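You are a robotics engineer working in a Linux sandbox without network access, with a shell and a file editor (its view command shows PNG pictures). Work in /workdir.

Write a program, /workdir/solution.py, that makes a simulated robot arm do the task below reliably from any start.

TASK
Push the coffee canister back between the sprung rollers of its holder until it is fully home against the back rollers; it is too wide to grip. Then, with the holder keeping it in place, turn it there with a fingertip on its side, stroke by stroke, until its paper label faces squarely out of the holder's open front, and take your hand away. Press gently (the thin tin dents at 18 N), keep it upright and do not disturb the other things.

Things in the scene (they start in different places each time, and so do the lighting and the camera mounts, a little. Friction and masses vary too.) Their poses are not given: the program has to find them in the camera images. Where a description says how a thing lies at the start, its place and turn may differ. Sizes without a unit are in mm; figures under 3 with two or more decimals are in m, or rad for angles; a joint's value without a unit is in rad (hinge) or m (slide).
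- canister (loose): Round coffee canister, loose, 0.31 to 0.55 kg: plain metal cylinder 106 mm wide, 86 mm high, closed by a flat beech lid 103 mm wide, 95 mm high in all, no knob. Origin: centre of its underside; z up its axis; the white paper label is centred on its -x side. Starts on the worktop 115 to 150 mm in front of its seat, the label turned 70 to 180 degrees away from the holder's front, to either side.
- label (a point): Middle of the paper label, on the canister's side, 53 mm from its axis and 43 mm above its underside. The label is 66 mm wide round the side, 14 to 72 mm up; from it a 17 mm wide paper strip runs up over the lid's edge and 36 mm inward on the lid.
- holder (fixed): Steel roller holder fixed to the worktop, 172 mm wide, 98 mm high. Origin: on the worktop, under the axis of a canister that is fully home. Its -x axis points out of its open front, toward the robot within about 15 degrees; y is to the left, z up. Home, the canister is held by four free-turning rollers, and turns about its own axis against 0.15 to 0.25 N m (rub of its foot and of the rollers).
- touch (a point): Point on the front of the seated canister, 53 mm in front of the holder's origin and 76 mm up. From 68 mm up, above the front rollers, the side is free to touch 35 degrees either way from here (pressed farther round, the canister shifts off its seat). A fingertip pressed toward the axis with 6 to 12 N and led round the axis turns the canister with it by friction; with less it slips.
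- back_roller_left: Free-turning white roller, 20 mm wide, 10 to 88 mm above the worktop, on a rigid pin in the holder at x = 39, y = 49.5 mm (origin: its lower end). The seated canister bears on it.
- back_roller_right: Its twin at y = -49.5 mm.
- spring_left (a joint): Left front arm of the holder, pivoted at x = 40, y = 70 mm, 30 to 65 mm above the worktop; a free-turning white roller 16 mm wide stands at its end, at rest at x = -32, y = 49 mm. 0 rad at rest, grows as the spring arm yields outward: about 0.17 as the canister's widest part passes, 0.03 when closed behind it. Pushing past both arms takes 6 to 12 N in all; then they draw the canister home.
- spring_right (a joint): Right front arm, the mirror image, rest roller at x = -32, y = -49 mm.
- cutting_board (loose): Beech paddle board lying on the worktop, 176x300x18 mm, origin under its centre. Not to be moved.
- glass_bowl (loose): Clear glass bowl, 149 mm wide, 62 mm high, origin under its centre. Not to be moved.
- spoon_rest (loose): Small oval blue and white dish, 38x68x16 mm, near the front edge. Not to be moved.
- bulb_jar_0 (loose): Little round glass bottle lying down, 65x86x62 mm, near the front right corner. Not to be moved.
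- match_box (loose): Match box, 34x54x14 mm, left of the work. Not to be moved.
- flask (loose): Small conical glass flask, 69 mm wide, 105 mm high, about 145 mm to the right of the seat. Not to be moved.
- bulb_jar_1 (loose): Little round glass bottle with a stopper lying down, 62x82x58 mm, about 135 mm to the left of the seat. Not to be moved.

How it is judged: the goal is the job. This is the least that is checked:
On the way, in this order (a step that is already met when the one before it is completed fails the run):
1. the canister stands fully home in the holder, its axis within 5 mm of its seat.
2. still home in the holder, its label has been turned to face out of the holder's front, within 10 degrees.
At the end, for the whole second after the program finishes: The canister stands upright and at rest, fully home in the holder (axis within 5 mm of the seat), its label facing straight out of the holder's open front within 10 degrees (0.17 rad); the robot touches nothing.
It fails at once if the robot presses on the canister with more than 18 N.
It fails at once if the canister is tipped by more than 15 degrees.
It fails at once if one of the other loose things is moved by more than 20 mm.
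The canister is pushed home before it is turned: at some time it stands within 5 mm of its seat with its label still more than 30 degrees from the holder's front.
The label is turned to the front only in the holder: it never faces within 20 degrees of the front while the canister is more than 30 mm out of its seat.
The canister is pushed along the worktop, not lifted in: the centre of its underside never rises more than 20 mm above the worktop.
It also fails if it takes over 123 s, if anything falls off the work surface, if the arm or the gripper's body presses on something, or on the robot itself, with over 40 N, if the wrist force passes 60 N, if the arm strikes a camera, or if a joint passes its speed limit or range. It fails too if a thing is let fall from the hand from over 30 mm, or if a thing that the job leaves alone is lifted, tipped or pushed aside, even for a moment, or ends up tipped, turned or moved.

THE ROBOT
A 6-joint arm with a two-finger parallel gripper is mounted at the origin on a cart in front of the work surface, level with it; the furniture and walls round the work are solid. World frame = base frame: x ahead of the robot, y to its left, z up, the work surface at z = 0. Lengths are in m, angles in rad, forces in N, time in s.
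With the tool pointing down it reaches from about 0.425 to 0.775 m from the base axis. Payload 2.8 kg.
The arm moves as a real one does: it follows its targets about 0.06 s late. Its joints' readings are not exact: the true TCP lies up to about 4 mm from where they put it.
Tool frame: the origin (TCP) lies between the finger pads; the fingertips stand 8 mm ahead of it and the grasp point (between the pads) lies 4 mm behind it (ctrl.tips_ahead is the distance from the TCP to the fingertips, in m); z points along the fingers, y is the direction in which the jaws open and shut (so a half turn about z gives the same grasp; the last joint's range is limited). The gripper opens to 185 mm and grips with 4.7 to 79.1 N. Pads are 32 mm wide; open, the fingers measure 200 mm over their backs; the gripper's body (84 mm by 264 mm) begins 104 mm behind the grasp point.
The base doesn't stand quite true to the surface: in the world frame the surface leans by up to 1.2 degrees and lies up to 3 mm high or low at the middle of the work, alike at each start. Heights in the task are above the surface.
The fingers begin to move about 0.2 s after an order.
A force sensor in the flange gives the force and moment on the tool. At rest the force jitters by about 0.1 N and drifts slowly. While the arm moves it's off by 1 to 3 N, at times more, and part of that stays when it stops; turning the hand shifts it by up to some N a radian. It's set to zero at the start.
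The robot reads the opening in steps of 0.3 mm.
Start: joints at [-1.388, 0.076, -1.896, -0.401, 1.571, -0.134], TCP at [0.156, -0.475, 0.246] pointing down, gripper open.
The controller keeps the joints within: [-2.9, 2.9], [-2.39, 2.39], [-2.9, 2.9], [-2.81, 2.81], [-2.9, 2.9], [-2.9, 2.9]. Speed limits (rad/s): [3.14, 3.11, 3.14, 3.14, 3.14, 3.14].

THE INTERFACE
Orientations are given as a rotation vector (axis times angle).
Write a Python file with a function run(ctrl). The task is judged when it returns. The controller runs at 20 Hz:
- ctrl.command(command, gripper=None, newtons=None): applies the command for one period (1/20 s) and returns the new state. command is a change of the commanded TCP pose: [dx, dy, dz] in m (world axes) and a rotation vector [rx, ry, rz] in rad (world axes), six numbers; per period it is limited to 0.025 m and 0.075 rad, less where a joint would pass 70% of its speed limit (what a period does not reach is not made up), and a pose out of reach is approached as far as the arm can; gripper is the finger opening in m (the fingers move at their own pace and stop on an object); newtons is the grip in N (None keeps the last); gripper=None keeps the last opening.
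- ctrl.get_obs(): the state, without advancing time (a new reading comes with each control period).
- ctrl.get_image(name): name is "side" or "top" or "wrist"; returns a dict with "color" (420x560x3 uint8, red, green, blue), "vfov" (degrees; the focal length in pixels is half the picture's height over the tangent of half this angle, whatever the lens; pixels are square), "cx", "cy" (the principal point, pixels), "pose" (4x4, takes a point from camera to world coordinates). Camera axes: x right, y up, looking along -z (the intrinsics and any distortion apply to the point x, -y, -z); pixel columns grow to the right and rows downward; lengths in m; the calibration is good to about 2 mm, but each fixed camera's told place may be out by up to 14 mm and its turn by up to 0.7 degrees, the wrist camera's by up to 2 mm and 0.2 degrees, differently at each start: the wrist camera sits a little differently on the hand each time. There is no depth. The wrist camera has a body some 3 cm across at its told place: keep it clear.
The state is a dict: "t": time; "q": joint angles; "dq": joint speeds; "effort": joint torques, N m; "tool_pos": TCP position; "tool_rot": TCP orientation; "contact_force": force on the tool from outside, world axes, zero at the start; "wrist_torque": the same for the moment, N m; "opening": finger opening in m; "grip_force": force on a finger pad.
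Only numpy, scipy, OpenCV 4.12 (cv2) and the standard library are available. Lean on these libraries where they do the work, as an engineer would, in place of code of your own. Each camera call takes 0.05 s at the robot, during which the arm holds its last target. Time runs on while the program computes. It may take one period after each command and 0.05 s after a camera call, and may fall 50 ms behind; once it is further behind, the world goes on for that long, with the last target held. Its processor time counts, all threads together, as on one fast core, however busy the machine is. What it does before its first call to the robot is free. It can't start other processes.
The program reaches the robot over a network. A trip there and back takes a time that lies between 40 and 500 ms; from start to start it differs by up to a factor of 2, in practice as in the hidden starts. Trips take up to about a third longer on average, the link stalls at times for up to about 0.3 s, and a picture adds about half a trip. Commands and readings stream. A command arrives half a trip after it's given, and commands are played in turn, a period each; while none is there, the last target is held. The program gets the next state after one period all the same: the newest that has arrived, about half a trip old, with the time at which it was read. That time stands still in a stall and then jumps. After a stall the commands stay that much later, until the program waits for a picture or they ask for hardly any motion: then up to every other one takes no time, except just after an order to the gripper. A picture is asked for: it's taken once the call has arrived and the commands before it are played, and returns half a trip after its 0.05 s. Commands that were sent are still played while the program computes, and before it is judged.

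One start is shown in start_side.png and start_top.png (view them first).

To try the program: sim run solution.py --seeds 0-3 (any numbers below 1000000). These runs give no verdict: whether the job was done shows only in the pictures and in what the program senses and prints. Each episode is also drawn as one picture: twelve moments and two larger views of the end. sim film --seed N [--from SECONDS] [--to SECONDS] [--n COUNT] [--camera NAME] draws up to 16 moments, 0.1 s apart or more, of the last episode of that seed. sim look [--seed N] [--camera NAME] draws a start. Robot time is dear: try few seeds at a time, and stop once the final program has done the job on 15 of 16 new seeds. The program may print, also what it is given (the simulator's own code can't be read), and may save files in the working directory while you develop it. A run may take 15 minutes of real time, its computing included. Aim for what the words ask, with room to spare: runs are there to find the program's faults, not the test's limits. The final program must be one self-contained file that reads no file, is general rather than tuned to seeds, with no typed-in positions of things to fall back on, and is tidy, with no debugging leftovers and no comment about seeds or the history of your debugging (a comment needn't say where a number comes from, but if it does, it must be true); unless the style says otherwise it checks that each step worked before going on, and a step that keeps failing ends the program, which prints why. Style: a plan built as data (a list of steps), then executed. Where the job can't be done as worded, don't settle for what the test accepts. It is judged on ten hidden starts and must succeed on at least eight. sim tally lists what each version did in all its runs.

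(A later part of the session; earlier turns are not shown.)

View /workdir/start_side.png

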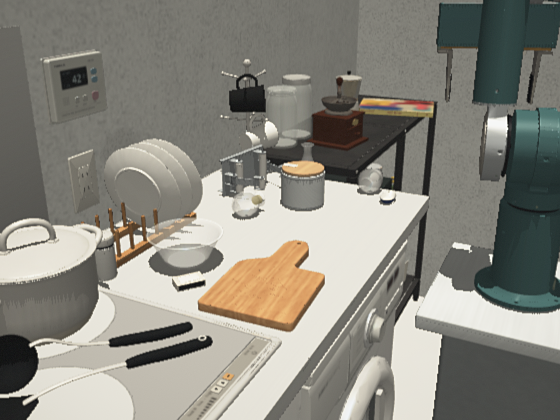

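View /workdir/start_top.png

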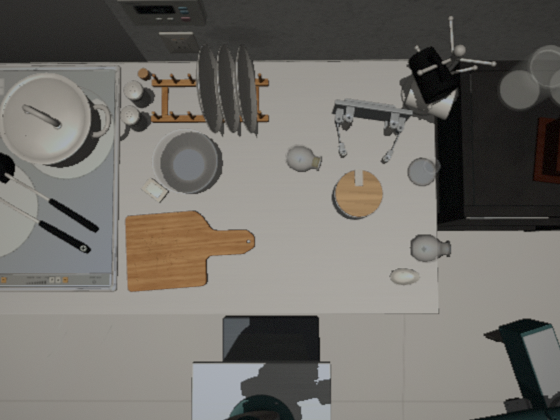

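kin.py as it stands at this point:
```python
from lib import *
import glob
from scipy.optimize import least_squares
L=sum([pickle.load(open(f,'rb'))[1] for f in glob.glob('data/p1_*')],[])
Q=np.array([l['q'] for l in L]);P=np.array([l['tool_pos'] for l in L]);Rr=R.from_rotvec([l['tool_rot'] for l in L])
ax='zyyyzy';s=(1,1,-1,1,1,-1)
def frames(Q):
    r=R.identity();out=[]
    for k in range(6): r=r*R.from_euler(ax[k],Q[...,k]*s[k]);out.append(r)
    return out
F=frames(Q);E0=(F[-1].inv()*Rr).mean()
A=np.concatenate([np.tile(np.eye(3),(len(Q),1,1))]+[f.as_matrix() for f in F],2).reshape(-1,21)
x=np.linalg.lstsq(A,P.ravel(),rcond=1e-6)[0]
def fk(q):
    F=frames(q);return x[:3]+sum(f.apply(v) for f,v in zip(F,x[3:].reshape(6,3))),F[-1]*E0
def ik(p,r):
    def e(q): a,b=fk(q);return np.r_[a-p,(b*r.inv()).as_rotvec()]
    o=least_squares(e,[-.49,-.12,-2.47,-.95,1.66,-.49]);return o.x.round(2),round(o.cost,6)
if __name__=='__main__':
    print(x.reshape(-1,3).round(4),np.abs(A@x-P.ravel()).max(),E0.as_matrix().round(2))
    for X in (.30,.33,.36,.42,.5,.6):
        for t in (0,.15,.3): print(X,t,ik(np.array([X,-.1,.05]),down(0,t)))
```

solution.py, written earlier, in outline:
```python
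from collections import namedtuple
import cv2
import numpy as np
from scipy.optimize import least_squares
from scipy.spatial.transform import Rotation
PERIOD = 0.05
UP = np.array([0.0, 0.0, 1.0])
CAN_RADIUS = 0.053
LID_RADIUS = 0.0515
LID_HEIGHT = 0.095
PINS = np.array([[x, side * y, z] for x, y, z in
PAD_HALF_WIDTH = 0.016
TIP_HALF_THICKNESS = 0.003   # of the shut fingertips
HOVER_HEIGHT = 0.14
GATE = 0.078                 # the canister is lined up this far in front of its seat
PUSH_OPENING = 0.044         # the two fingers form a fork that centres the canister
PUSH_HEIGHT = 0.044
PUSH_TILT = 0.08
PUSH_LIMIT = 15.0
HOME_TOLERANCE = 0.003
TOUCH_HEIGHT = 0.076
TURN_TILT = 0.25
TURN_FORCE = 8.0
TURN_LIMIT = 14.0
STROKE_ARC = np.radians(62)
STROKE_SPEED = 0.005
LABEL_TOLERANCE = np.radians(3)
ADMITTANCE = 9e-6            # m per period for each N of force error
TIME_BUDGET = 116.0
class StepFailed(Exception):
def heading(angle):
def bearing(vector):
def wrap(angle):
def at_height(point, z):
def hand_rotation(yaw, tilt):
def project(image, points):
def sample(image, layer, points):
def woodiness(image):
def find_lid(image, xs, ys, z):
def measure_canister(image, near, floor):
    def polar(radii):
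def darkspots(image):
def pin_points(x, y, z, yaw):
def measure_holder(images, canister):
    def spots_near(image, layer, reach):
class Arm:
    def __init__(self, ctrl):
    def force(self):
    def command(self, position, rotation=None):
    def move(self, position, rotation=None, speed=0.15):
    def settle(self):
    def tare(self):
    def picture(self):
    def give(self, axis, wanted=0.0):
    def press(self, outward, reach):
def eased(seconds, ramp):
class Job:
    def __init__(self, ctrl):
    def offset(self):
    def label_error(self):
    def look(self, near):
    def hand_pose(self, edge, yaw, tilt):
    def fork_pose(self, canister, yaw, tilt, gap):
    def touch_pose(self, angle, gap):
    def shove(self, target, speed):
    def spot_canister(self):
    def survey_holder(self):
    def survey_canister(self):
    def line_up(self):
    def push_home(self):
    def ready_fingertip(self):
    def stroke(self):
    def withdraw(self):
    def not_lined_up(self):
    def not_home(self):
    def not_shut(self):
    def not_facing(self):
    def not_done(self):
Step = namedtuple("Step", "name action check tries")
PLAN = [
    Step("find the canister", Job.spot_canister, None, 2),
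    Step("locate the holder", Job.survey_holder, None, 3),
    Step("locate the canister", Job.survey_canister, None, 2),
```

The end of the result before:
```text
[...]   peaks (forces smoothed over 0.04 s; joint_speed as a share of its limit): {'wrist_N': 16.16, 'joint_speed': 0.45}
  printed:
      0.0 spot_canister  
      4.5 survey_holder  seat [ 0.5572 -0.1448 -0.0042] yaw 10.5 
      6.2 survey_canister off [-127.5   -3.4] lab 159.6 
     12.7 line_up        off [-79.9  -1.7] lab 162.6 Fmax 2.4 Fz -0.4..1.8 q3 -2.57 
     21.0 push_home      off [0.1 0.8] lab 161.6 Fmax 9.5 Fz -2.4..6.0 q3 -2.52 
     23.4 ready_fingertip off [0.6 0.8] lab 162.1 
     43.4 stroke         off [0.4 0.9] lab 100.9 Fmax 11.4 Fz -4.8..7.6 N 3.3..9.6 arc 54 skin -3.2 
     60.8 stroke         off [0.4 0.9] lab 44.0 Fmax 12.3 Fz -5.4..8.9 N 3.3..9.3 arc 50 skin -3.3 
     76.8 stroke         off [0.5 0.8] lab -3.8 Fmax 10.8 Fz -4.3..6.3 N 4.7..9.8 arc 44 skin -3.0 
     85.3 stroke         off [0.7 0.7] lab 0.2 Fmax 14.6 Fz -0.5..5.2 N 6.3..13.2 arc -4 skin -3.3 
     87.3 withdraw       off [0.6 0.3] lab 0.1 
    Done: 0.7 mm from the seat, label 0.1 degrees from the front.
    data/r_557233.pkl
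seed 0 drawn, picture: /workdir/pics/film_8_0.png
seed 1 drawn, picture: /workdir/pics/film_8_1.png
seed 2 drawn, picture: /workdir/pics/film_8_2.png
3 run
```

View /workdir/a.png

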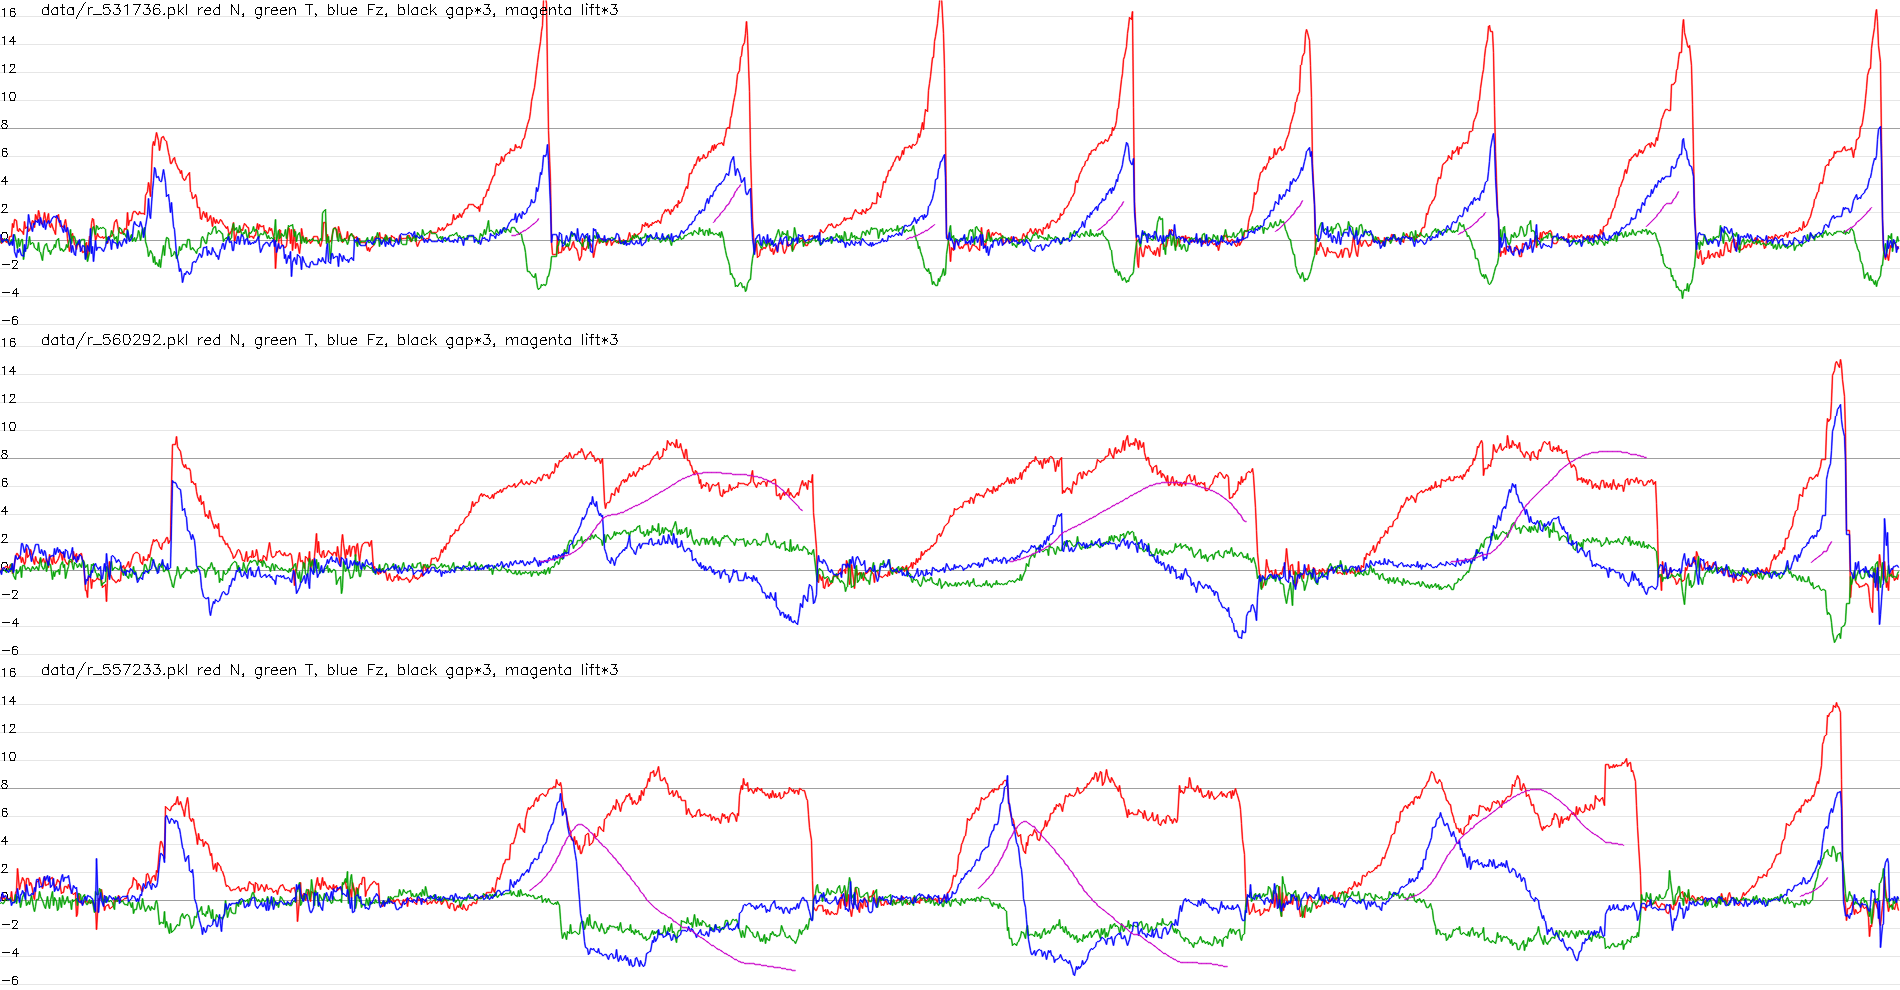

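```bash
cd /workdir; cat > t6.py <<'E'
import sys
from kin import *
from solution import hand_rotation
ims,L,seat,yaw=pickle.load(open(sys.argv[1],'rb'));M=R.from_euler('z',yaw).as_matrix()
np.set_printoptions(suppress=True,precision=2,linewidth=220,floatmode='fixed')
r=hand_rotation(yaw,.25)
def ik2(p,q0):
    def e(q): a,b=fk(q);return np.r_[a-p,(b*r.inv()).as_rotvec()]
    return least_squares(e,q0,xtol=1e-12,gtol=1e-14).x
t0,t1,n=map(float,sys.argv[2:5]);ref=None
for l in [l for l in L if t0<l['t']<t1][::int(n)]:
    qc=ik2(l['cp'],l['q'])
    if ref is None: ref=qc
    print('%-6s %.2f'%(l['tag'],l['t']),(l['cp']-seat)@M*1e3,(l['tool_pos']-l['cp'])@M*1e3,l['f']@M,'qc',(qc-ref)[:4]*1e3,'q',(l['q']-ref)[:4]*1e3,l['effort'][1:4])
E
python3 t6.py data/r_531736.pkl 25 32 2; echo; python3 t6.py data/r_557233.pkl 27 43 5
```

```text
press  25.04 [-68.81  24.04  79.79] [-0.27 -0.37  0.51] [-0.01 -0.17 -0.07] qc [0.00 0.00 0.00 0.00] q [-0.97 -0.80 -1.90 -2.38] [-30.11  11.95  -3.03]
press  25.12 [-68.68  23.98  79.79] [-0.31 -0.33  0.52] [-0.15 -0.28 -0.09] qc [-0.07  0.01  0.48  0.47] q [-0.96 -0.81 -1.59 -2.07] [-30.60  12.02  -3.06]
press  25.21 [-68.55  23.93  79.79] [-0.31 -0.30  0.53] [-0.07  0.22  0.12] qc [-0.15  0.02  0.96  0.95] q [-0.96 -0.82 -1.12 -1.64] [-31.15  11.98  -3.02]
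press  25.33 [-68.41  23.87  79.79] [-0.26 -0.28  0.54] [-0.29  0.15 -0.36] qc [-0.22  0.03  1.45  1.44] q [-0.96 -0.81 -0.48 -1.05] [-31.91  11.99  -3.03]
press  25.44 [-68.28  23.82  79.79] [-0.25 -0.25  0.55] [-0.10  0.15 -0.26] qc [-0.29  0.03  1.93  1.90] q [-0.96 -0.81  0.04 -0.54] [-32.59  11.99  -3.05]
press  25.54 [-68.15  23.77  79.79] [-0.23 -0.10  0.55] [-0.10 -0.01  0.12] qc [-0.37  0.04  2.41  2.38] q [-0.97 -0.80  0.52 -0.06] [-33.15  12.01  -3.06]
press  25.64 [-68.02  23.71  79.79] [-0.22 -0.07  0.57] [-0.23  0.22 -0.12] qc [-0.44  0.05  2.90  2.87] q [-0.97 -0.81  1.01  0.39] [-33.76  11.95  -3.04]
press  25.74 [-67.89  23.66  79.79] [-0.25 -0.25  0.56] [0.07 0.21 0.47] qc [-0.51  0.06  3.37  3.33] q [-1.39 -0.81  1.40  0.81] [-34.32  12.07  -3.04]
press  25.78 [-67.75  23.60  79.79] [-0.33 -0.26  0.56] [0.03 0.32 0.41] qc [-0.59  0.07  3.86  3.81] q [-1.51 -0.81  1.60  1.01] [-34.55  12.02  -3.04]
press  25.78 [-67.75  23.60  79.79] [-0.33 -0.26  0.56] [0.03 0.32 0.41] qc [-0.59  0.07  3.86  3.81] q [-1.51 -0.81  1.60  1.01] [-34.55  12.02  -3.04]
press  26.02 [-67.69  23.58  79.79] [ 0.01 -0.40  0.74] [-0.31  0.08  0.57] qc [-0.62  0.08  4.09  4.04] q [-1.71 -1.11  2.80  2.12] [-33.56  11.91  -3.08]
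press  26.12 [-67.56  23.52  79.79] [-0.06 -0.36  0.89] [0.12 0.03 0.44] qc [-0.69  0.09  4.57  4.51] q [-1.72 -1.43  2.81  2.11] [-33.41  12.79  -2.72]
press  26.24 [-67.43  23.47  79.79] [-0.26 -0.29  0.82] [-0.35 -0.17  0.61] qc [-0.77  0.10  5.06  4.99] q [-1.71 -1.44  2.80  2.43] [-33.22  13.07  -3.04]
press  26.33 [-67.30  23.42  79.79] [-0.16 -0.28  0.82] [ 0.20 -0.23  0.30] qc [-0.84  0.11  5.53  5.45] q [-1.70 -1.45  3.63  3.27] [-32.90  12.05  -3.09]
press  26.43 [-67.16  23.36  79.79] [ 0.06 -0.28  0.96] [-0.03 -0.36  0.11] qc [-0.92  0.12  6.04  5.95] q [-1.70 -1.44  4.56  3.69] [-32.58  11.92  -3.05]
press  26.54 [-67.03  23.31  79.79] [ 0.00 -0.24  0.93] [-0.08 -0.09  0.30] qc [-0.99  0.14  6.53  6.43] q [-1.70 -1.45  4.94  4.18] [-32.20  12.11  -3.04]
press  26.63 [-66.89  23.25  79.79] [-0.05 -0.20  0.92] [-0.20 -0.23 -0.18] qc [-1.06  0.15  7.01  6.91] q [-1.70 -1.44  5.27  4.58] [-31.84  12.11  -3.04]
press  26.74 [-66.76  23.20  79.79] [-0.06 -0.17  0.92] [-0.31 -0.38 -0.02] qc [-1.14  0.16  7.49  7.38] q [-1.71 -1.44  5.72  5.04] [-31.40  12.13  -3.06]
press  26.82 [-66.63  23.14  79.79] [-0.08 -0.14  0.92] [-0.26 -0.46  0.04] qc [-1.21  0.17  7.98  7.85] q [-1.72 -1.44  6.12  5.43] [-31.05  12.11  -3.05]
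press  26.92 [-66.50  23.09  79.79] [-0.15 -0.29  0.88] [-0.64 -0.20 -0.08] qc [-1.28  0.19  8.44  8.31] q [-2.11 -1.45  6.48  5.97] [-30.65  12.41  -3.14]
press  26.92 [-66.44  23.07  79.79] [-0.21 -0.26  0.88] [-0.64 -0.20 -0.08] qc [-1.31  0.19  8.67  8.53] q [-2.11 -1.45  6.48  5.97] [-30.65  12.41  -3.14]
press  27.13 [-66.44  23.07  79.79] [ 0.00 -0.41  0.89] [-0.64 -0.12 -0.11] qc [-1.31  0.19  8.67  8.53] q [-2.34 -1.43  7.26  6.72] [-29.72  12.33  -3.22]
press  27.24 [-66.32  23.02  79.79] [-0.11 -0.36  0.89] [-0.85  0.27  0.03] qc [-1.38  0.20  9.12  8.97] q [-2.34 -1.44  7.27  6.71] [-29.24  12.83  -3.12]
press  27.34 [-66.20  22.97  79.79] [-0.15 -0.33  0.86] [-0.71  0.25 -0.04] qc [-1.45  0.22  9.56  9.40] q [-2.34 -1.44  7.65  7.21] [-28.75  12.47  -3.31]
press  27.43 [-66.08  22.92  79.79] [-0.11 -0.31  0.92] [-0.63  0.23  0.09] qc [-1.51  0.23 10.00  9.83] q [-2.33 -1.44  8.13  7.51] [-28.36  12.61  -3.23]
press  27.52 [-65.96  22.87  79.79] [-0.13 -0.28  0.90] [-0.87  0.34 -0.03] qc [-1.58  0.24 10.44 10.26] q [-2.34 -1.44  8.54  7.99] [-27.89  12.76  -3.28]
press  27.62 [-65.84  22.82  79.79] [-0.07 -0.26  0.92] [-1.00  0.25  0.17] qc [-1.64  0.25 10.86 10.68] q [-2.35 -1.43  9.13  8.52] [-27.35  12.69  -3.27]
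press  27.70 [-65.73  22.77  79.79] [-0.11 -0.22  0.92] [-1.13  0.17 -0.12] qc [-1.71  0.27 11.29 11.09] q [-2.33 -1.43  9.43  8.82] [-26.97  12.74  -3.32]
press  27.83 [-65.67  22.75  79.79] [-0.01 -0.23  0.93] [-1.82  0.45 -0.20] qc [-1.74  0.27 11.49 11.29] q [-2.34 -1.44  9.98  9.37] [-26.24  12.84  -3.34]
press  27.93 [-65.57  22.71  79.79] [-0.03 -0.26  0.93] [-1.64  0.16 -0.03] qc [-1.79  0.29 11.87 11.66] q [-2.45 -1.43 10.28  9.64] [-25.73  12.91  -3.34]
press  28.04 [-65.46  22.66  79.79] [-0.04 -0.42  0.94] [-1.57  0.46  0.18] qc [-1.85  0.30 12.26 12.04] q [-2.84 -1.43 10.62  9.95] [-25.04  12.98  -3.34]
press  28.10 [-65.36  22.62  79.79] [-0.11 -0.42  0.94] [-1.55  0.55  0.13] qc [-1.91  0.31 12.64 12.41] q [-2.91 -1.44 10.76 10.12] [-24.70  13.03  -3.36]
press  28.25 [-65.25  22.58  79.79] [-0.05 -0.42  0.95] [-1.84  0.52 -0.36] qc [-1.97  0.32 13.02 12.78] q [-2.95 -1.43 11.36 10.70] [-23.82  13.05  -3.42]
press  28.34 [-65.15  22.54  79.79] [-0.05 -0.40  0.95] [-2.08  0.86  0.13] qc [-2.02  0.33 13.38 13.14] q [-2.95 -1.43 11.71 11.04] [-23.25  13.10  -3.46]
press  28.42 [-65.06  22.50  79.80] [-0.06 -0.38  0.96] [-2.44  0.78  0.34] qc [-2.07  0.33 13.74 13.49] q [-2.96 -1.44 11.99 11.32] [-22.78  13.20  -3.43]
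press  28.42 [-65.01  22.48  79.80] [-0.11 -0.36  0.95] [-2.44  0.78  0.34] qc [-2.10  0.33 13.90 13.67] q [-2.96 -1.44 11.99 11.32] [-22.78  13.20  -3.43]
press  28.42 [-65.01  22.48  79.80] [-0.11 -0.36  0.95] [-2.44  0.78  0.34] qc [-2.10  0.33 13.90 13.67] q [-2.96 -1.44 11.99 11.32] [-22.78  13.20  -3.43]
press  28.73 [-64.97  22.46  79.80] [ 0.03 -0.40  0.96] [-2.24  0.79  0.02] qc [-2.12  0.34 14.07 13.82] q [-3.01 -1.43 12.66 11.99] [-20.87  13.35  -3.57]
press  28.84 [-64.87  22.42  79.80] [-0.07 -0.36  0.95] [-2.06  1.17 -0.13] qc [-2.17  0.35 14.42 14.16] q [-3.02 -1.42 12.66 12.00] [-20.14  14.31  -3.24]
press  28.92 [-64.77  22.38  79.80] [-0.16 -0.32  0.96] [-2.49  0.58 -0.30] qc [-2.23  0.37 14.77 14.49] q [-3.01 -1.42 12.68 12.01] [-19.65  14.21  -3.13]
press  29.03 [-64.68  22.35  79.79] [-0.04 -0.32  0.93] [-2.93  0.78  0.13] qc [-2.28  0.39 15.11 14.81] q [-3.01 -1.43 13.56 13.02] [-18.82  13.62  -3.66]
press  29.12 [-64.60  22.31  79.80] [-0.04 -0.31  0.93] [-3.01  0.85  0.04] qc [-2.32  0.39 15.41 15.12] q [-3.02 -1.43 13.86 13.32] [-18.26  13.85  -3.68]
press  29.23 [-64.52  22.28  79.80] [-0.04 -0.22  0.92] [-3.83  0.12 -0.10] qc [-2.36  0.39 15.69 15.40] q [-3.02 -1.43 14.12 13.63] [-17.47  14.04  -3.74]
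press  29.33 [-64.45  22.25  79.80] [-0.05 -0.28  0.92] [-3.95  0.97  0.50] qc [-2.40  0.41 15.95 15.65] q [-3.19 -1.42 14.38 13.90] [-16.73  14.24  -3.80]
press  29.43 [-64.39  22.22  79.80] [-0.06 -0.30  0.90] [-4.41  1.36  0.35] qc [-2.44  0.38 16.19 15.91] q [-3.41 -1.42 14.60 14.18] [-16.09  14.43  -3.87]
press  29.53 [-64.33  22.20  79.81] [-0.04 -0.31  0.89] [-4.98  1.59  0.08] qc [-2.47  0.36 16.40 16.14] q [-3.47 -1.42 14.86 14.46] [-15.27  14.61  -3.94]
press  29.64 [-64.29  22.18  79.81] [-0.04 -0.30  0.87] [-5.06  1.65  0.32] qc [-2.49  0.34 16.56 16.32] q [-3.48 -1.42 15.10 14.76] [-15.26  14.75  -3.97]
press  29.73 [-64.24  22.17  79.82] [-0.05 -0.29  0.85] [-5.28  1.59  0.78] qc [-2.52  0.32 16.73 16.51] q [-3.47 -1.43 15.26 14.99] [-15.33  14.82  -3.96]
press  29.84 [-64.21  22.15  79.83] [-0.06 -0.28  0.82] [-5.49  1.39  0.82] qc [-2.54  0.27 16.87 16.70] q [-3.47 -1.42 15.43 15.22] [-15.38  14.87  -3.97]
press  29.90 [-64.17  22.13  79.85] [-0.08 -0.26  0.80] [-5.82  1.91  0.72] qc [-2.56  0.21 17.01 16.91] q [-3.47 -1.43 15.49 15.33] [-15.43  14.91  -3.98]
press  30.03 [-64.14  22.12  79.86] [-0.08 -0.25  0.76] [-6.06  1.76  1.11] qc [-2.58  0.15 17.13 17.09] q [-3.47 -1.42 15.67 15.58] [-15.62  14.97  -3.98]
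press  30.12 [-64.11  22.11  79.88] [-0.10 -0.25  0.73] [-6.20  2.09  1.32] qc [-2.59  0.05 17.25 17.31] q [-3.47 -1.42 15.77 15.74] [-15.80  15.02  -3.95]
stroke 30.15 [-64.10  22.06  79.91] [-0.10 -0.19  0.70] [-6.25  1.61  1.44] qc [-2.72 -0.07 17.29 17.48] q [-3.47 -1.43 15.81 15.79] [-15.85  15.03  -3.98]
stroke 30.33 [-64.15  21.92  79.91] [-0.02 -0.06  0.67] [-6.62  1.89  1.86] qc [-3.05 -0.09 17.11 17.33] q [-3.46 -1.42 16.00 16.10] [-16.25  15.03  -3.93]
stroke 30.45 [-64.22  21.69  79.93] [0.05 0.17 0.64] [-6.37  1.90  1.64] qc [-3.62 -0.26 16.89 17.29] q [-3.46 -1.43 16.02 16.14] [-16.46  15.19  -3.87]
stroke 30.54 [-64.32  21.38  79.97] [0.15 0.48 0.61] [-6.22  1.96  1.67] qc [-4.41 -0.45 16.56 17.20] q [-3.46 -1.43 16.01 16.14] [-16.85  15.07  -3.77]
stroke 30.62 [-64.45  20.97  80.00] [0.30 0.83 0.58] [-6.63  2.58  2.03] qc [-5.43 -0.65 16.12 17.01] q [-3.80 -1.43 16.01 16.14] [-17.49  14.51  -3.83]
stroke 30.73 [-64.61  20.52  80.03] [0.48 1.13 0.55] [-6.87  3.50  1.91] qc [-6.56 -0.89 15.61 16.77] q [-4.61 -1.42 16.01 16.15] [-18.16  13.97  -3.93]
stroke 30.85 [-64.77  20.07  80.06] [0.67 1.42 0.53] [-6.98  4.90  2.25] qc [-7.68 -1.13 15.07 16.52] q [-5.49 -1.42 16.00 16.16] [-19.04  13.03  -4.12]
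stroke 30.93 [-64.93  19.63  80.11] [0.85 1.73 0.48] [-7.90  5.27  2.52] qc [-8.80 -1.40 14.52 16.29] q [-6.19 -1.42 15.97 16.18] [-19.68  12.27  -4.26]
stroke 31.02 [-65.11  19.19  80.16] [1.04 1.92 0.43] [-8.90  5.75  2.66] qc [-9.92 -1.70 13.92 16.04] q [-6.93 -1.42 15.96 16.18] [-20.34  11.53  -4.41]
stroke 31.12 [-65.31  18.75  80.20] [1.23 2.03 0.37] [-10.13   5.82   2.98] qc [-11.04  -2.01  13.27  15.75] q [-7.83 -1.42 15.93 16.21] [-20.93  10.86  -4.57]
stroke 31.25 [-65.52  18.32  80.26] [1.45 2.14 0.32] [-11.06   7.08   3.47] qc [-12.15  -2.37  12.56  15.46] q [-8.88 -1.43 15.91 16.21] [-22.34   9.51  -4.83]
move   31.33 [-65.77  18.15  80.30] [1.69 2.03 0.28] [-12.51   7.51   4.84] qc [-12.67  -2.58  11.69  14.82] q [-9.68 -1.43 15.88 16.22] [-23.21   8.60  -5.01]
move   31.40 [-66.86  18.49  80.30] [2.78 1.47 0.28] [-13.69   7.68   5.18] qc [-12.36  -2.72   7.69  10.94] q [-10.31  -1.43  15.86  16.23] [-23.91   7.85  -5.18]
move   31.52 [-69.04  19.16  80.30] [4.96 0.37 0.27] [-15.72   8.33   5.94] qc [-11.74  -2.95  -0.33   3.13] q [-11.50  -1.43  15.83  16.26] [-25.32   6.22  -5.54]
move   31.64 [-72.32  20.17  80.30] [ 7.84 -0.74  0.08] [-10.65   6.04   6.85] qc [-10.79  -3.13 -12.35  -8.76] q [-11.82  -1.47  14.94  16.10] [-25.56   3.17  -8.05]
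move   31.73 [-75.60  21.18  80.30] [10.40 -1.77  0.03] [-3.37  3.11  2.49] qc [ -9.83  -3.12 -24.39 -20.85] q [-12.05  -1.45  12.39  13.62] [-26.20  -0.29  -8.90]
move   31.82 [-77.78  21.86  80.30] [10.91 -2.30  0.39] [1.37 0.80 0.42] qc [ -9.18  -2.99 -32.42 -29.03] q [-12.30  -1.44   5.13   4.81] [-28.92  -2.83  -8.83]
move   31.82 [-78.87  22.20  80.30] [12.01 -2.63  0.39] [1.37 0.80 0.42] qc [ -8.85  -2.89 -36.44 -33.16] q [-12.30  -1.44   5.13   4.81] [-28.92  -2.83  -8.83]

press  27.01 [-66.70  28.09  79.79] [-0.41 -0.37  0.93] [-0.25 -0.18 -0.03] qc [0.00 0.00 0.00 0.00] q [-1.85 -1.98 -2.35 -2.32] [-15.19  13.70  -2.64]
press  27.26 [-66.38  27.93  79.79] [-0.51 -0.23  0.72] [-0.22 -0.04  0.14] qc [0.16 0.23 1.32 1.06] q [-1.38 -1.59 -1.05 -0.81] [-14.93  13.64  -3.02]
press  27.52 [-66.06  27.77  79.79] [-0.49 -0.25  0.76] [-0.01 -0.38 -0.05] qc [0.31 0.46 2.61 2.10] q [-1.24 -1.43  0.26  0.22] [-14.96  13.65  -3.03]
press  27.74 [-65.74  27.60  79.79] [-0.57 -0.25  0.77] [ 0.07 -0.05  0.32] qc [0.46 0.70 3.92 3.16] q [-1.20 -1.25  1.31  1.05] [-14.98  13.74  -3.02]
press  28.01 [-65.41  27.43  79.79] [-0.53 -0.27  0.78] [ 0.18 -0.20  0.13] qc [0.62 0.93 5.24 4.21] q [-1.07 -0.99  2.75  2.18] [-14.96  13.79  -2.99]
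press  28.24 [-65.08  27.27  79.79] [-0.53 -0.27  0.78] [ 0.07 -0.04  0.23] qc [0.77 1.17 6.56 5.27] q [-0.92 -0.75  4.09  3.26] [-15.03  13.70  -3.02]
press  28.52 [-64.82  27.13  79.79] [-0.38 -0.33  0.79] [ 0.49 -0.36  0.04] qc [0.90 1.37 7.62 6.12] q [-0.72 -0.46  5.68  4.51] [-15.06  13.70  -3.00]
press  28.74 [-64.55  27.00  79.79] [-0.36 -0.33  0.78] [ 0.71 -0.20  0.44] qc [1.02 1.57 8.72 7.00] q [-0.58 -0.24  6.86  5.47] [-15.16  13.54  -3.07]
press  28.98 [-64.21  26.82  79.79] [-0.49 -0.26  0.78] [ 0.62 -0.29  0.18] qc [ 1.19  1.82 10.10  8.10] q [-0.48 -0.08  7.71  6.16] [-15.11  13.76  -3.03]
press  29.27 [-63.87  26.65  79.79] [-0.49 -0.25  0.78] [ 0.16 -0.51  0.29] qc [ 1.35  2.08 11.50  9.22] q [-0.32  0.18  9.09  7.26] [-15.10  13.82  -3.03]
press  29.50 [-63.53  26.48  79.79] [-0.54 -0.22  0.77] [ 0.24 -0.10  0.41] qc [ 1.51  2.33 12.85 10.29] q [-0.18  0.38 10.26  8.23] [-15.15  13.89  -3.05]
press  29.74 [-63.21  26.31  79.79] [-0.50 -0.22  0.76] [-0.24  0.04  0.23] qc [ 1.66  2.57 14.15 11.33] q [-0.01  0.65 11.72  9.45] [-15.23  13.94  -3.11]
press  30.01 [-62.90  26.16  79.79] [-0.45 -0.24  0.76] [-0.51  0.14  0.29] qc [ 1.80  2.80 15.40 12.33] q [ 0.16  0.93 13.13 10.53] [-15.23  14.03  -3.12]
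press  30.24 [-62.61  26.01  79.79] [-0.50 -0.20  0.73] [-0.60  0.01  0.36] qc [ 1.94  3.03 16.60 13.28] q [ 0.29  1.14 14.21 11.49] [-15.32  14.23  -3.18]
press  30.50 [-62.33  25.87  79.79] [-0.51 -0.18  0.69] [-1.72  0.47  0.57] qc [ 2.07  3.24 17.71 14.16] q [ 0.43  1.38 15.36 12.55] [-15.32  14.64  -3.33]
press  30.63 [-62.15  25.77  79.80] [-0.59 -0.13  0.66] [-2.78  0.95  0.69] qc [ 2.15  3.33 18.45 14.80] q [ 0.49  1.48 15.81 12.95] [-15.34  14.94  -3.35]
press  30.99 [-62.09  25.74  79.83] [-0.39 -0.22  0.60] [-3.90  1.32  0.93] qc [ 2.18  3.28 18.73 15.12] q [ 0.63  1.70 16.92 13.93] [-15.44  15.57  -3.65]
press  31.23 [-61.95  25.67  79.88] [-0.37 -0.22  0.56] [-4.98  2.26  1.40] qc [ 2.25  3.15 19.29 15.80] q [ 0.72  1.70 17.61 14.69] [-15.09  16.05  -3.83]
press  31.52 [-61.84  25.61  79.96] [-0.43 -0.19  0.44] [-5.33  2.19  1.94] qc [ 2.30  2.93 19.80 16.53] q [ 0.76  1.69 18.05 15.38] [-15.75  16.21  -3.80]
stroke 31.77 [-61.82  25.49  80.06] [-0.38 -0.07  0.28] [-6.18  2.76  2.64] qc [ 2.10  2.54 20.13 17.27] q [ 0.83  1.70 18.55 16.18] [-16.39  16.44  -3.76]
stroke 31.98 [-62.07  24.89  80.19] [-0.10  0.51  0.11] [-6.50  2.91  2.96] qc [ 0.69  1.88 20.46 18.48] q [ 0.84  1.69 18.84 16.68] [-17.33  16.50  -3.70]
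stroke 32.23 [-62.53  23.86  80.34] [ 0.38  1.52 -0.12] [-6.73  2.98  4.00] qc [-1.77  0.96 20.88 20.18] q [ 0.84  1.68 19.20 17.42] [-19.33  16.41  -3.55]
stroke 32.48 [-62.99  22.79  80.54] [ 0.86  2.59 -0.44] [-7.18  3.39  5.38] qc [-4.32 -0.14 21.40 22.19] q [ 0.84  1.66 19.70 18.48] [-22.01  16.17  -3.27]
stroke 32.75 [-63.45  21.71  80.81] [ 1.35  3.65 -0.85] [-7.67  3.23  6.95] qc [-6.86 -1.50 22.00 24.53] q [ 0.85  1.65 20.39 19.87] [-25.26  15.87  -2.95]
stroke 33.01 [-63.88  20.62  81.12] [ 1.43  4.21 -1.48] [-5.24  4.50  6.37] qc [-9.38 -3.01 22.75 27.18] q [-0.54  1.65 21.13 21.94] [-29.66  15.56  -2.88]
stroke 33.25 [-64.19  19.49  81.38] [ 1.09  4.32 -2.16] [-3.99  3.29  4.54] qc [-11.81  -4.21  23.92  29.93] q [-2.96  1.67 21.96 24.48] [-34.68  15.28  -3.02]
stroke 33.50 [-64.41  18.33  81.56] [ 0.68  4.25 -2.26] [-3.34  3.56  2.78] qc [-14.15  -5.00  25.40  32.55] q [-5.69  0.40 22.83 27.65] [-35.81  15.52  -3.34]
stroke 33.76 [-64.58  17.17  81.57] [-0.30  2.55 -0.92] [-3.28  2.59 -2.15] qc [-16.42  -5.05  27.01  34.55] q [-12.44  -4.02  23.28  31.66] [-36.61  17.23  -4.61]
stroke 33.98 [-64.74  16.01  81.43] [-0.51  1.73 -0.07] [-3.44  2.05 -3.83] qc [-18.67  -4.47  28.51  35.82] q [-16.19  -5.73  24.77  33.99] [-37.29  17.91  -5.05]
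stroke 34.25 [-64.87  14.85  81.27] [-0.69  1.48  0.08] [-3.95  2.57 -3.70] qc [-20.87  -3.77  30.13  37.09] q [-18.90  -5.77  26.36  36.00] [-35.99  18.20  -5.14]
stroke 34.47 [-65.00  13.70  81.10] [-0.76  1.54  0.30] [-4.37  3.08 -3.97] qc [-23.05  -3.05  31.74  38.31] q [-20.92  -5.76  27.52  37.20] [-33.96  18.49  -5.28]
stroke 34.73 [-65.15  12.56  80.96] [-0.82  1.34  0.51] [-5.62  3.30 -4.23] qc [-25.25  -2.46  33.26  39.58] q [-23.35  -5.76  29.05  38.72] [-31.77  18.72  -5.37]
stroke 34.95 [-65.29  11.42  80.78] [-0.84  1.43  0.76] [-6.05  3.08 -4.10] qc [-27.42  -1.69  34.83  40.72] q [-25.17  -5.76  30.22  39.82] [-29.95  18.91  -5.45]
stroke 35.25 [-65.42  10.28  80.60] [-0.93  1.03  1.07] [-6.28  3.07 -4.23] qc [-29.56  -0.91  36.44  41.88] q [-27.92  -5.75  31.96  41.42] [-27.15  19.16  -5.56]
stroke 35.52 [-65.54   9.14  80.41] [-1.01  0.88  1.34] [-7.05  2.97 -4.09] qc [-31.68  -0.09  38.08  43.03] q [-30.31  -5.74  33.42  42.84] [-24.53  19.52  -5.67]
stroke 35.74 [-65.64   8.00  80.21] [-1.04  0.83  1.68] [-6.84  3.21 -4.69] qc [-33.77   0.80  39.79  44.18] q [-32.29  -5.74  34.83  43.98] [-22.04  19.59  -5.76]
stroke 36.00 [-65.70   6.86  80.01] [-1.07  0.71  2.05] [-6.90  3.06 -4.29] qc [-35.80   1.71  41.62  45.42] q [-34.56  -5.74  36.42  45.30] [-19.19  19.86  -5.87]
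stroke 36.25 [-65.76   5.54  79.80] [-1.08  0.73  2.29] [-7.83  3.31 -3.80] qc [-38.14   2.67  43.80  47.02] q [-36.73  -5.33  38.15  46.40] [-18.90  19.81  -5.75]
stroke 36.51 [-65.84   3.23  79.64] [-1.06  1.68  2.34] [-9.17  2.74 -3.00] qc [-42.18   3.58  47.84  50.78] q [-38.96  -4.38  40.17  47.47] [-18.38  19.67  -5.64]
stroke 36.77 [-65.92   0.91  79.52] [-1.07  2.04  2.34] [-9.03  2.53 -2.50] qc [-46.20   4.36  51.95  54.75] q [-42.25  -3.46  43.34  49.97] [-18.24  19.63  -5.50]
stroke 37.00 [-65.94  -1.42  79.43] [-1.11  2.04  2.38] [-8.32  2.40 -2.56] qc [-50.12   5.09  56.27  58.96] q [-46.17  -2.68  47.28  53.43] [-18.23  19.49  -5.45]
stroke 37.25 [-65.91  -3.74  79.32] [-1.13  1.94  2.49] [-7.92  1.99 -2.84] qc [-53.94   5.98  60.79  63.21] q [-50.20  -1.93  51.62  57.34] [-18.36  19.25  -5.26]
stroke 37.51 [-65.83  -5.98  79.20] [-1.10  1.72  2.63] [-7.45  1.71 -2.60] qc [-57.54   6.92  65.30  67.36] q [-54.22  -1.16  56.37  61.58] [-18.27  19.00  -5.18]
stroke 37.59 [-65.73  -7.12  79.13] [-1.14  2.05  2.71] [-7.20  0.98 -2.21] qc [-59.26   7.48  67.80  69.57] q [-55.49  -0.88  57.96  62.96] [-18.17  18.88  -5.14]
stroke 38.02 [-65.56  -8.25  79.06] [-0.97 -0.04  2.89] [-6.21  0.92 -2.04] qc [-60.87   8.16  70.49  71.86] q [-60.42   0.37  64.54  68.25] [-17.91  18.59  -4.90]
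stroke 38.27 [-65.33  -9.37  78.95] [-1.03 -0.00  2.99] [-6.54  0.47 -2.44] qc [-62.38   8.98  73.32  74.10] q [-62.05   0.86  67.05  70.41] [-17.97  18.30  -4.81]
stroke 38.52 [-65.09 -10.48  78.85] [-1.05 -0.08  3.08] [-6.34  0.64 -2.54] qc [-63.84   9.83  76.20  76.37] q [-63.66   1.53  69.85  72.59] [-18.01  18.16  -4.76]
stroke 38.73 [-64.81 -11.59  78.74] [-1.11 -0.00  3.16] [-6.43  1.08 -1.98] qc [-65.24  10.73  79.16  78.67] q [-64.99   2.23  72.37  74.46] [-17.98  18.11  -4.72]
stroke 38.99 [-64.50 -12.68  78.64] [-1.13 -0.13  3.21] [-6.07  0.74 -2.09] qc [-66.57  11.60  82.22  81.07] q [-66.54   3.07  75.42  76.70] [-17.90  18.00  -4.62]
stroke 39.23 [-64.16 -13.77  78.55] [-1.19 -0.14  3.26] [-6.26  0.71 -2.05] qc [-67.84  12.50  85.35  83.50] q [-67.89   3.90  78.26  78.76] [-17.88  17.91  -4.56]
stroke 39.49 [-63.80 -14.84  78.46] [-1.20 -0.30  3.31] [-6.14  0.25 -2.09] qc [-69.05  13.39  88.53  86.00] q [-69.34   4.79  81.59  81.24] [-17.81  17.87  -4.50]
stroke 39.75 [-63.43 -15.91  78.37] [-1.20 -0.42  3.36] [-5.79 -0.21 -1.81] qc [-70.23  14.32  91.74  88.47] q [-70.68   5.70  84.89  83.67] [-17.81  17.80  -4.43]
stroke 39.98 [-63.06 -16.97  78.30] [-1.41 -0.49  3.35] [-8.20 -0.21 -0.69] qc [-71.39  15.16  94.96  91.04] q [-72.10   6.41  87.66  85.95] [-17.38  18.19  -4.43]
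stroke 40.25 [-62.72 -18.04  78.28] [-1.36 -0.70  3.34] [-8.00 -0.59 -0.26] qc [-72.63  15.79  98.10  93.76] q [-73.46   7.35  91.18  88.50] [-17.39  18.07  -4.33]
stroke 40.50 [-62.35 -19.10  78.27] [-1.39 -0.79  3.32] [-8.42 -0.15 -0.64] qc [-73.78  16.45 101.35  96.54] q [-74.66   8.18  94.43  91.03] [-17.44  18.02  -4.31]
stroke 40.75 [-61.95 -20.15  78.24] [-1.47 -0.90  3.36] [-8.39 -0.32 -0.27] qc [-74.88  17.16 104.65  99.31] q [-75.91   8.79  97.63  93.70] [-17.46  17.94  -4.25]
stroke 40.98 [-61.52 -21.19  78.22] [-1.59 -0.89  3.38] [-8.10 -0.32 -0.70] qc [-75.91  17.91 108.04 102.11] q [-76.98   9.39 100.61  96.18] [-17.45  17.90  -4.26]
stroke 41.24 [-61.06 -22.22  78.20] [-1.66 -1.08  3.40] [-7.72 -0.63 -0.06] qc [-76.87  18.69 111.48 104.94] q [-78.20  10.16 104.18  99.09] [-17.52  17.83  -4.19]
stroke 41.51 [-60.57 -23.23  78.18] [-1.73 -1.26  3.41] [-7.57 -0.98 -0.56] qc [-77.77  19.49 114.99 107.79] q [-79.34  10.96 107.83 102.05] [-17.52  17.83  -4.19]
stroke 41.76 [-60.11 -24.13  78.15] [-1.72 -1.39  3.43] [-7.97 -0.99 -0.50] qc [-78.52  20.28 118.20 110.34] q [-80.37  11.75 111.30 104.89] [-17.63  17.88  -4.20]
stroke 42.02 [-59.88 -24.57  78.11] [-1.47 -2.08  3.47] [-8.33 -0.98 -0.55] qc [-78.88  20.73 119.77 111.51] q [-81.35  12.58 114.97 107.79] [-17.68  17.83  -4.17]
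move   42.26 [-61.00 -25.19  78.10] [ 0.07 -2.40  3.48] [-8.04 -1.71 -0.32] qc [-81.45  19.92 117.64 110.63] q [-82.12  13.33 118.05 110.12] [-17.77  17.66  -4.18]
move   42.52 [-67.75 -28.63  78.10] [7.02 0.52 3.47] [-7.24 -1.69 -0.06] qc [-96.57  14.76 104.57 105.25] q [-82.62  13.80 119.62 111.18] [-18.65  16.72  -4.25]
move   42.75 [-72.20 -30.90  78.10] [10.58  0.88  3.69] [-1.88  0.60 -1.43] qc [-106.67   11.39   96.14  101.92] q [-89.10  13.78 119.50 111.11] [-30.22   1.74  -7.23]
```

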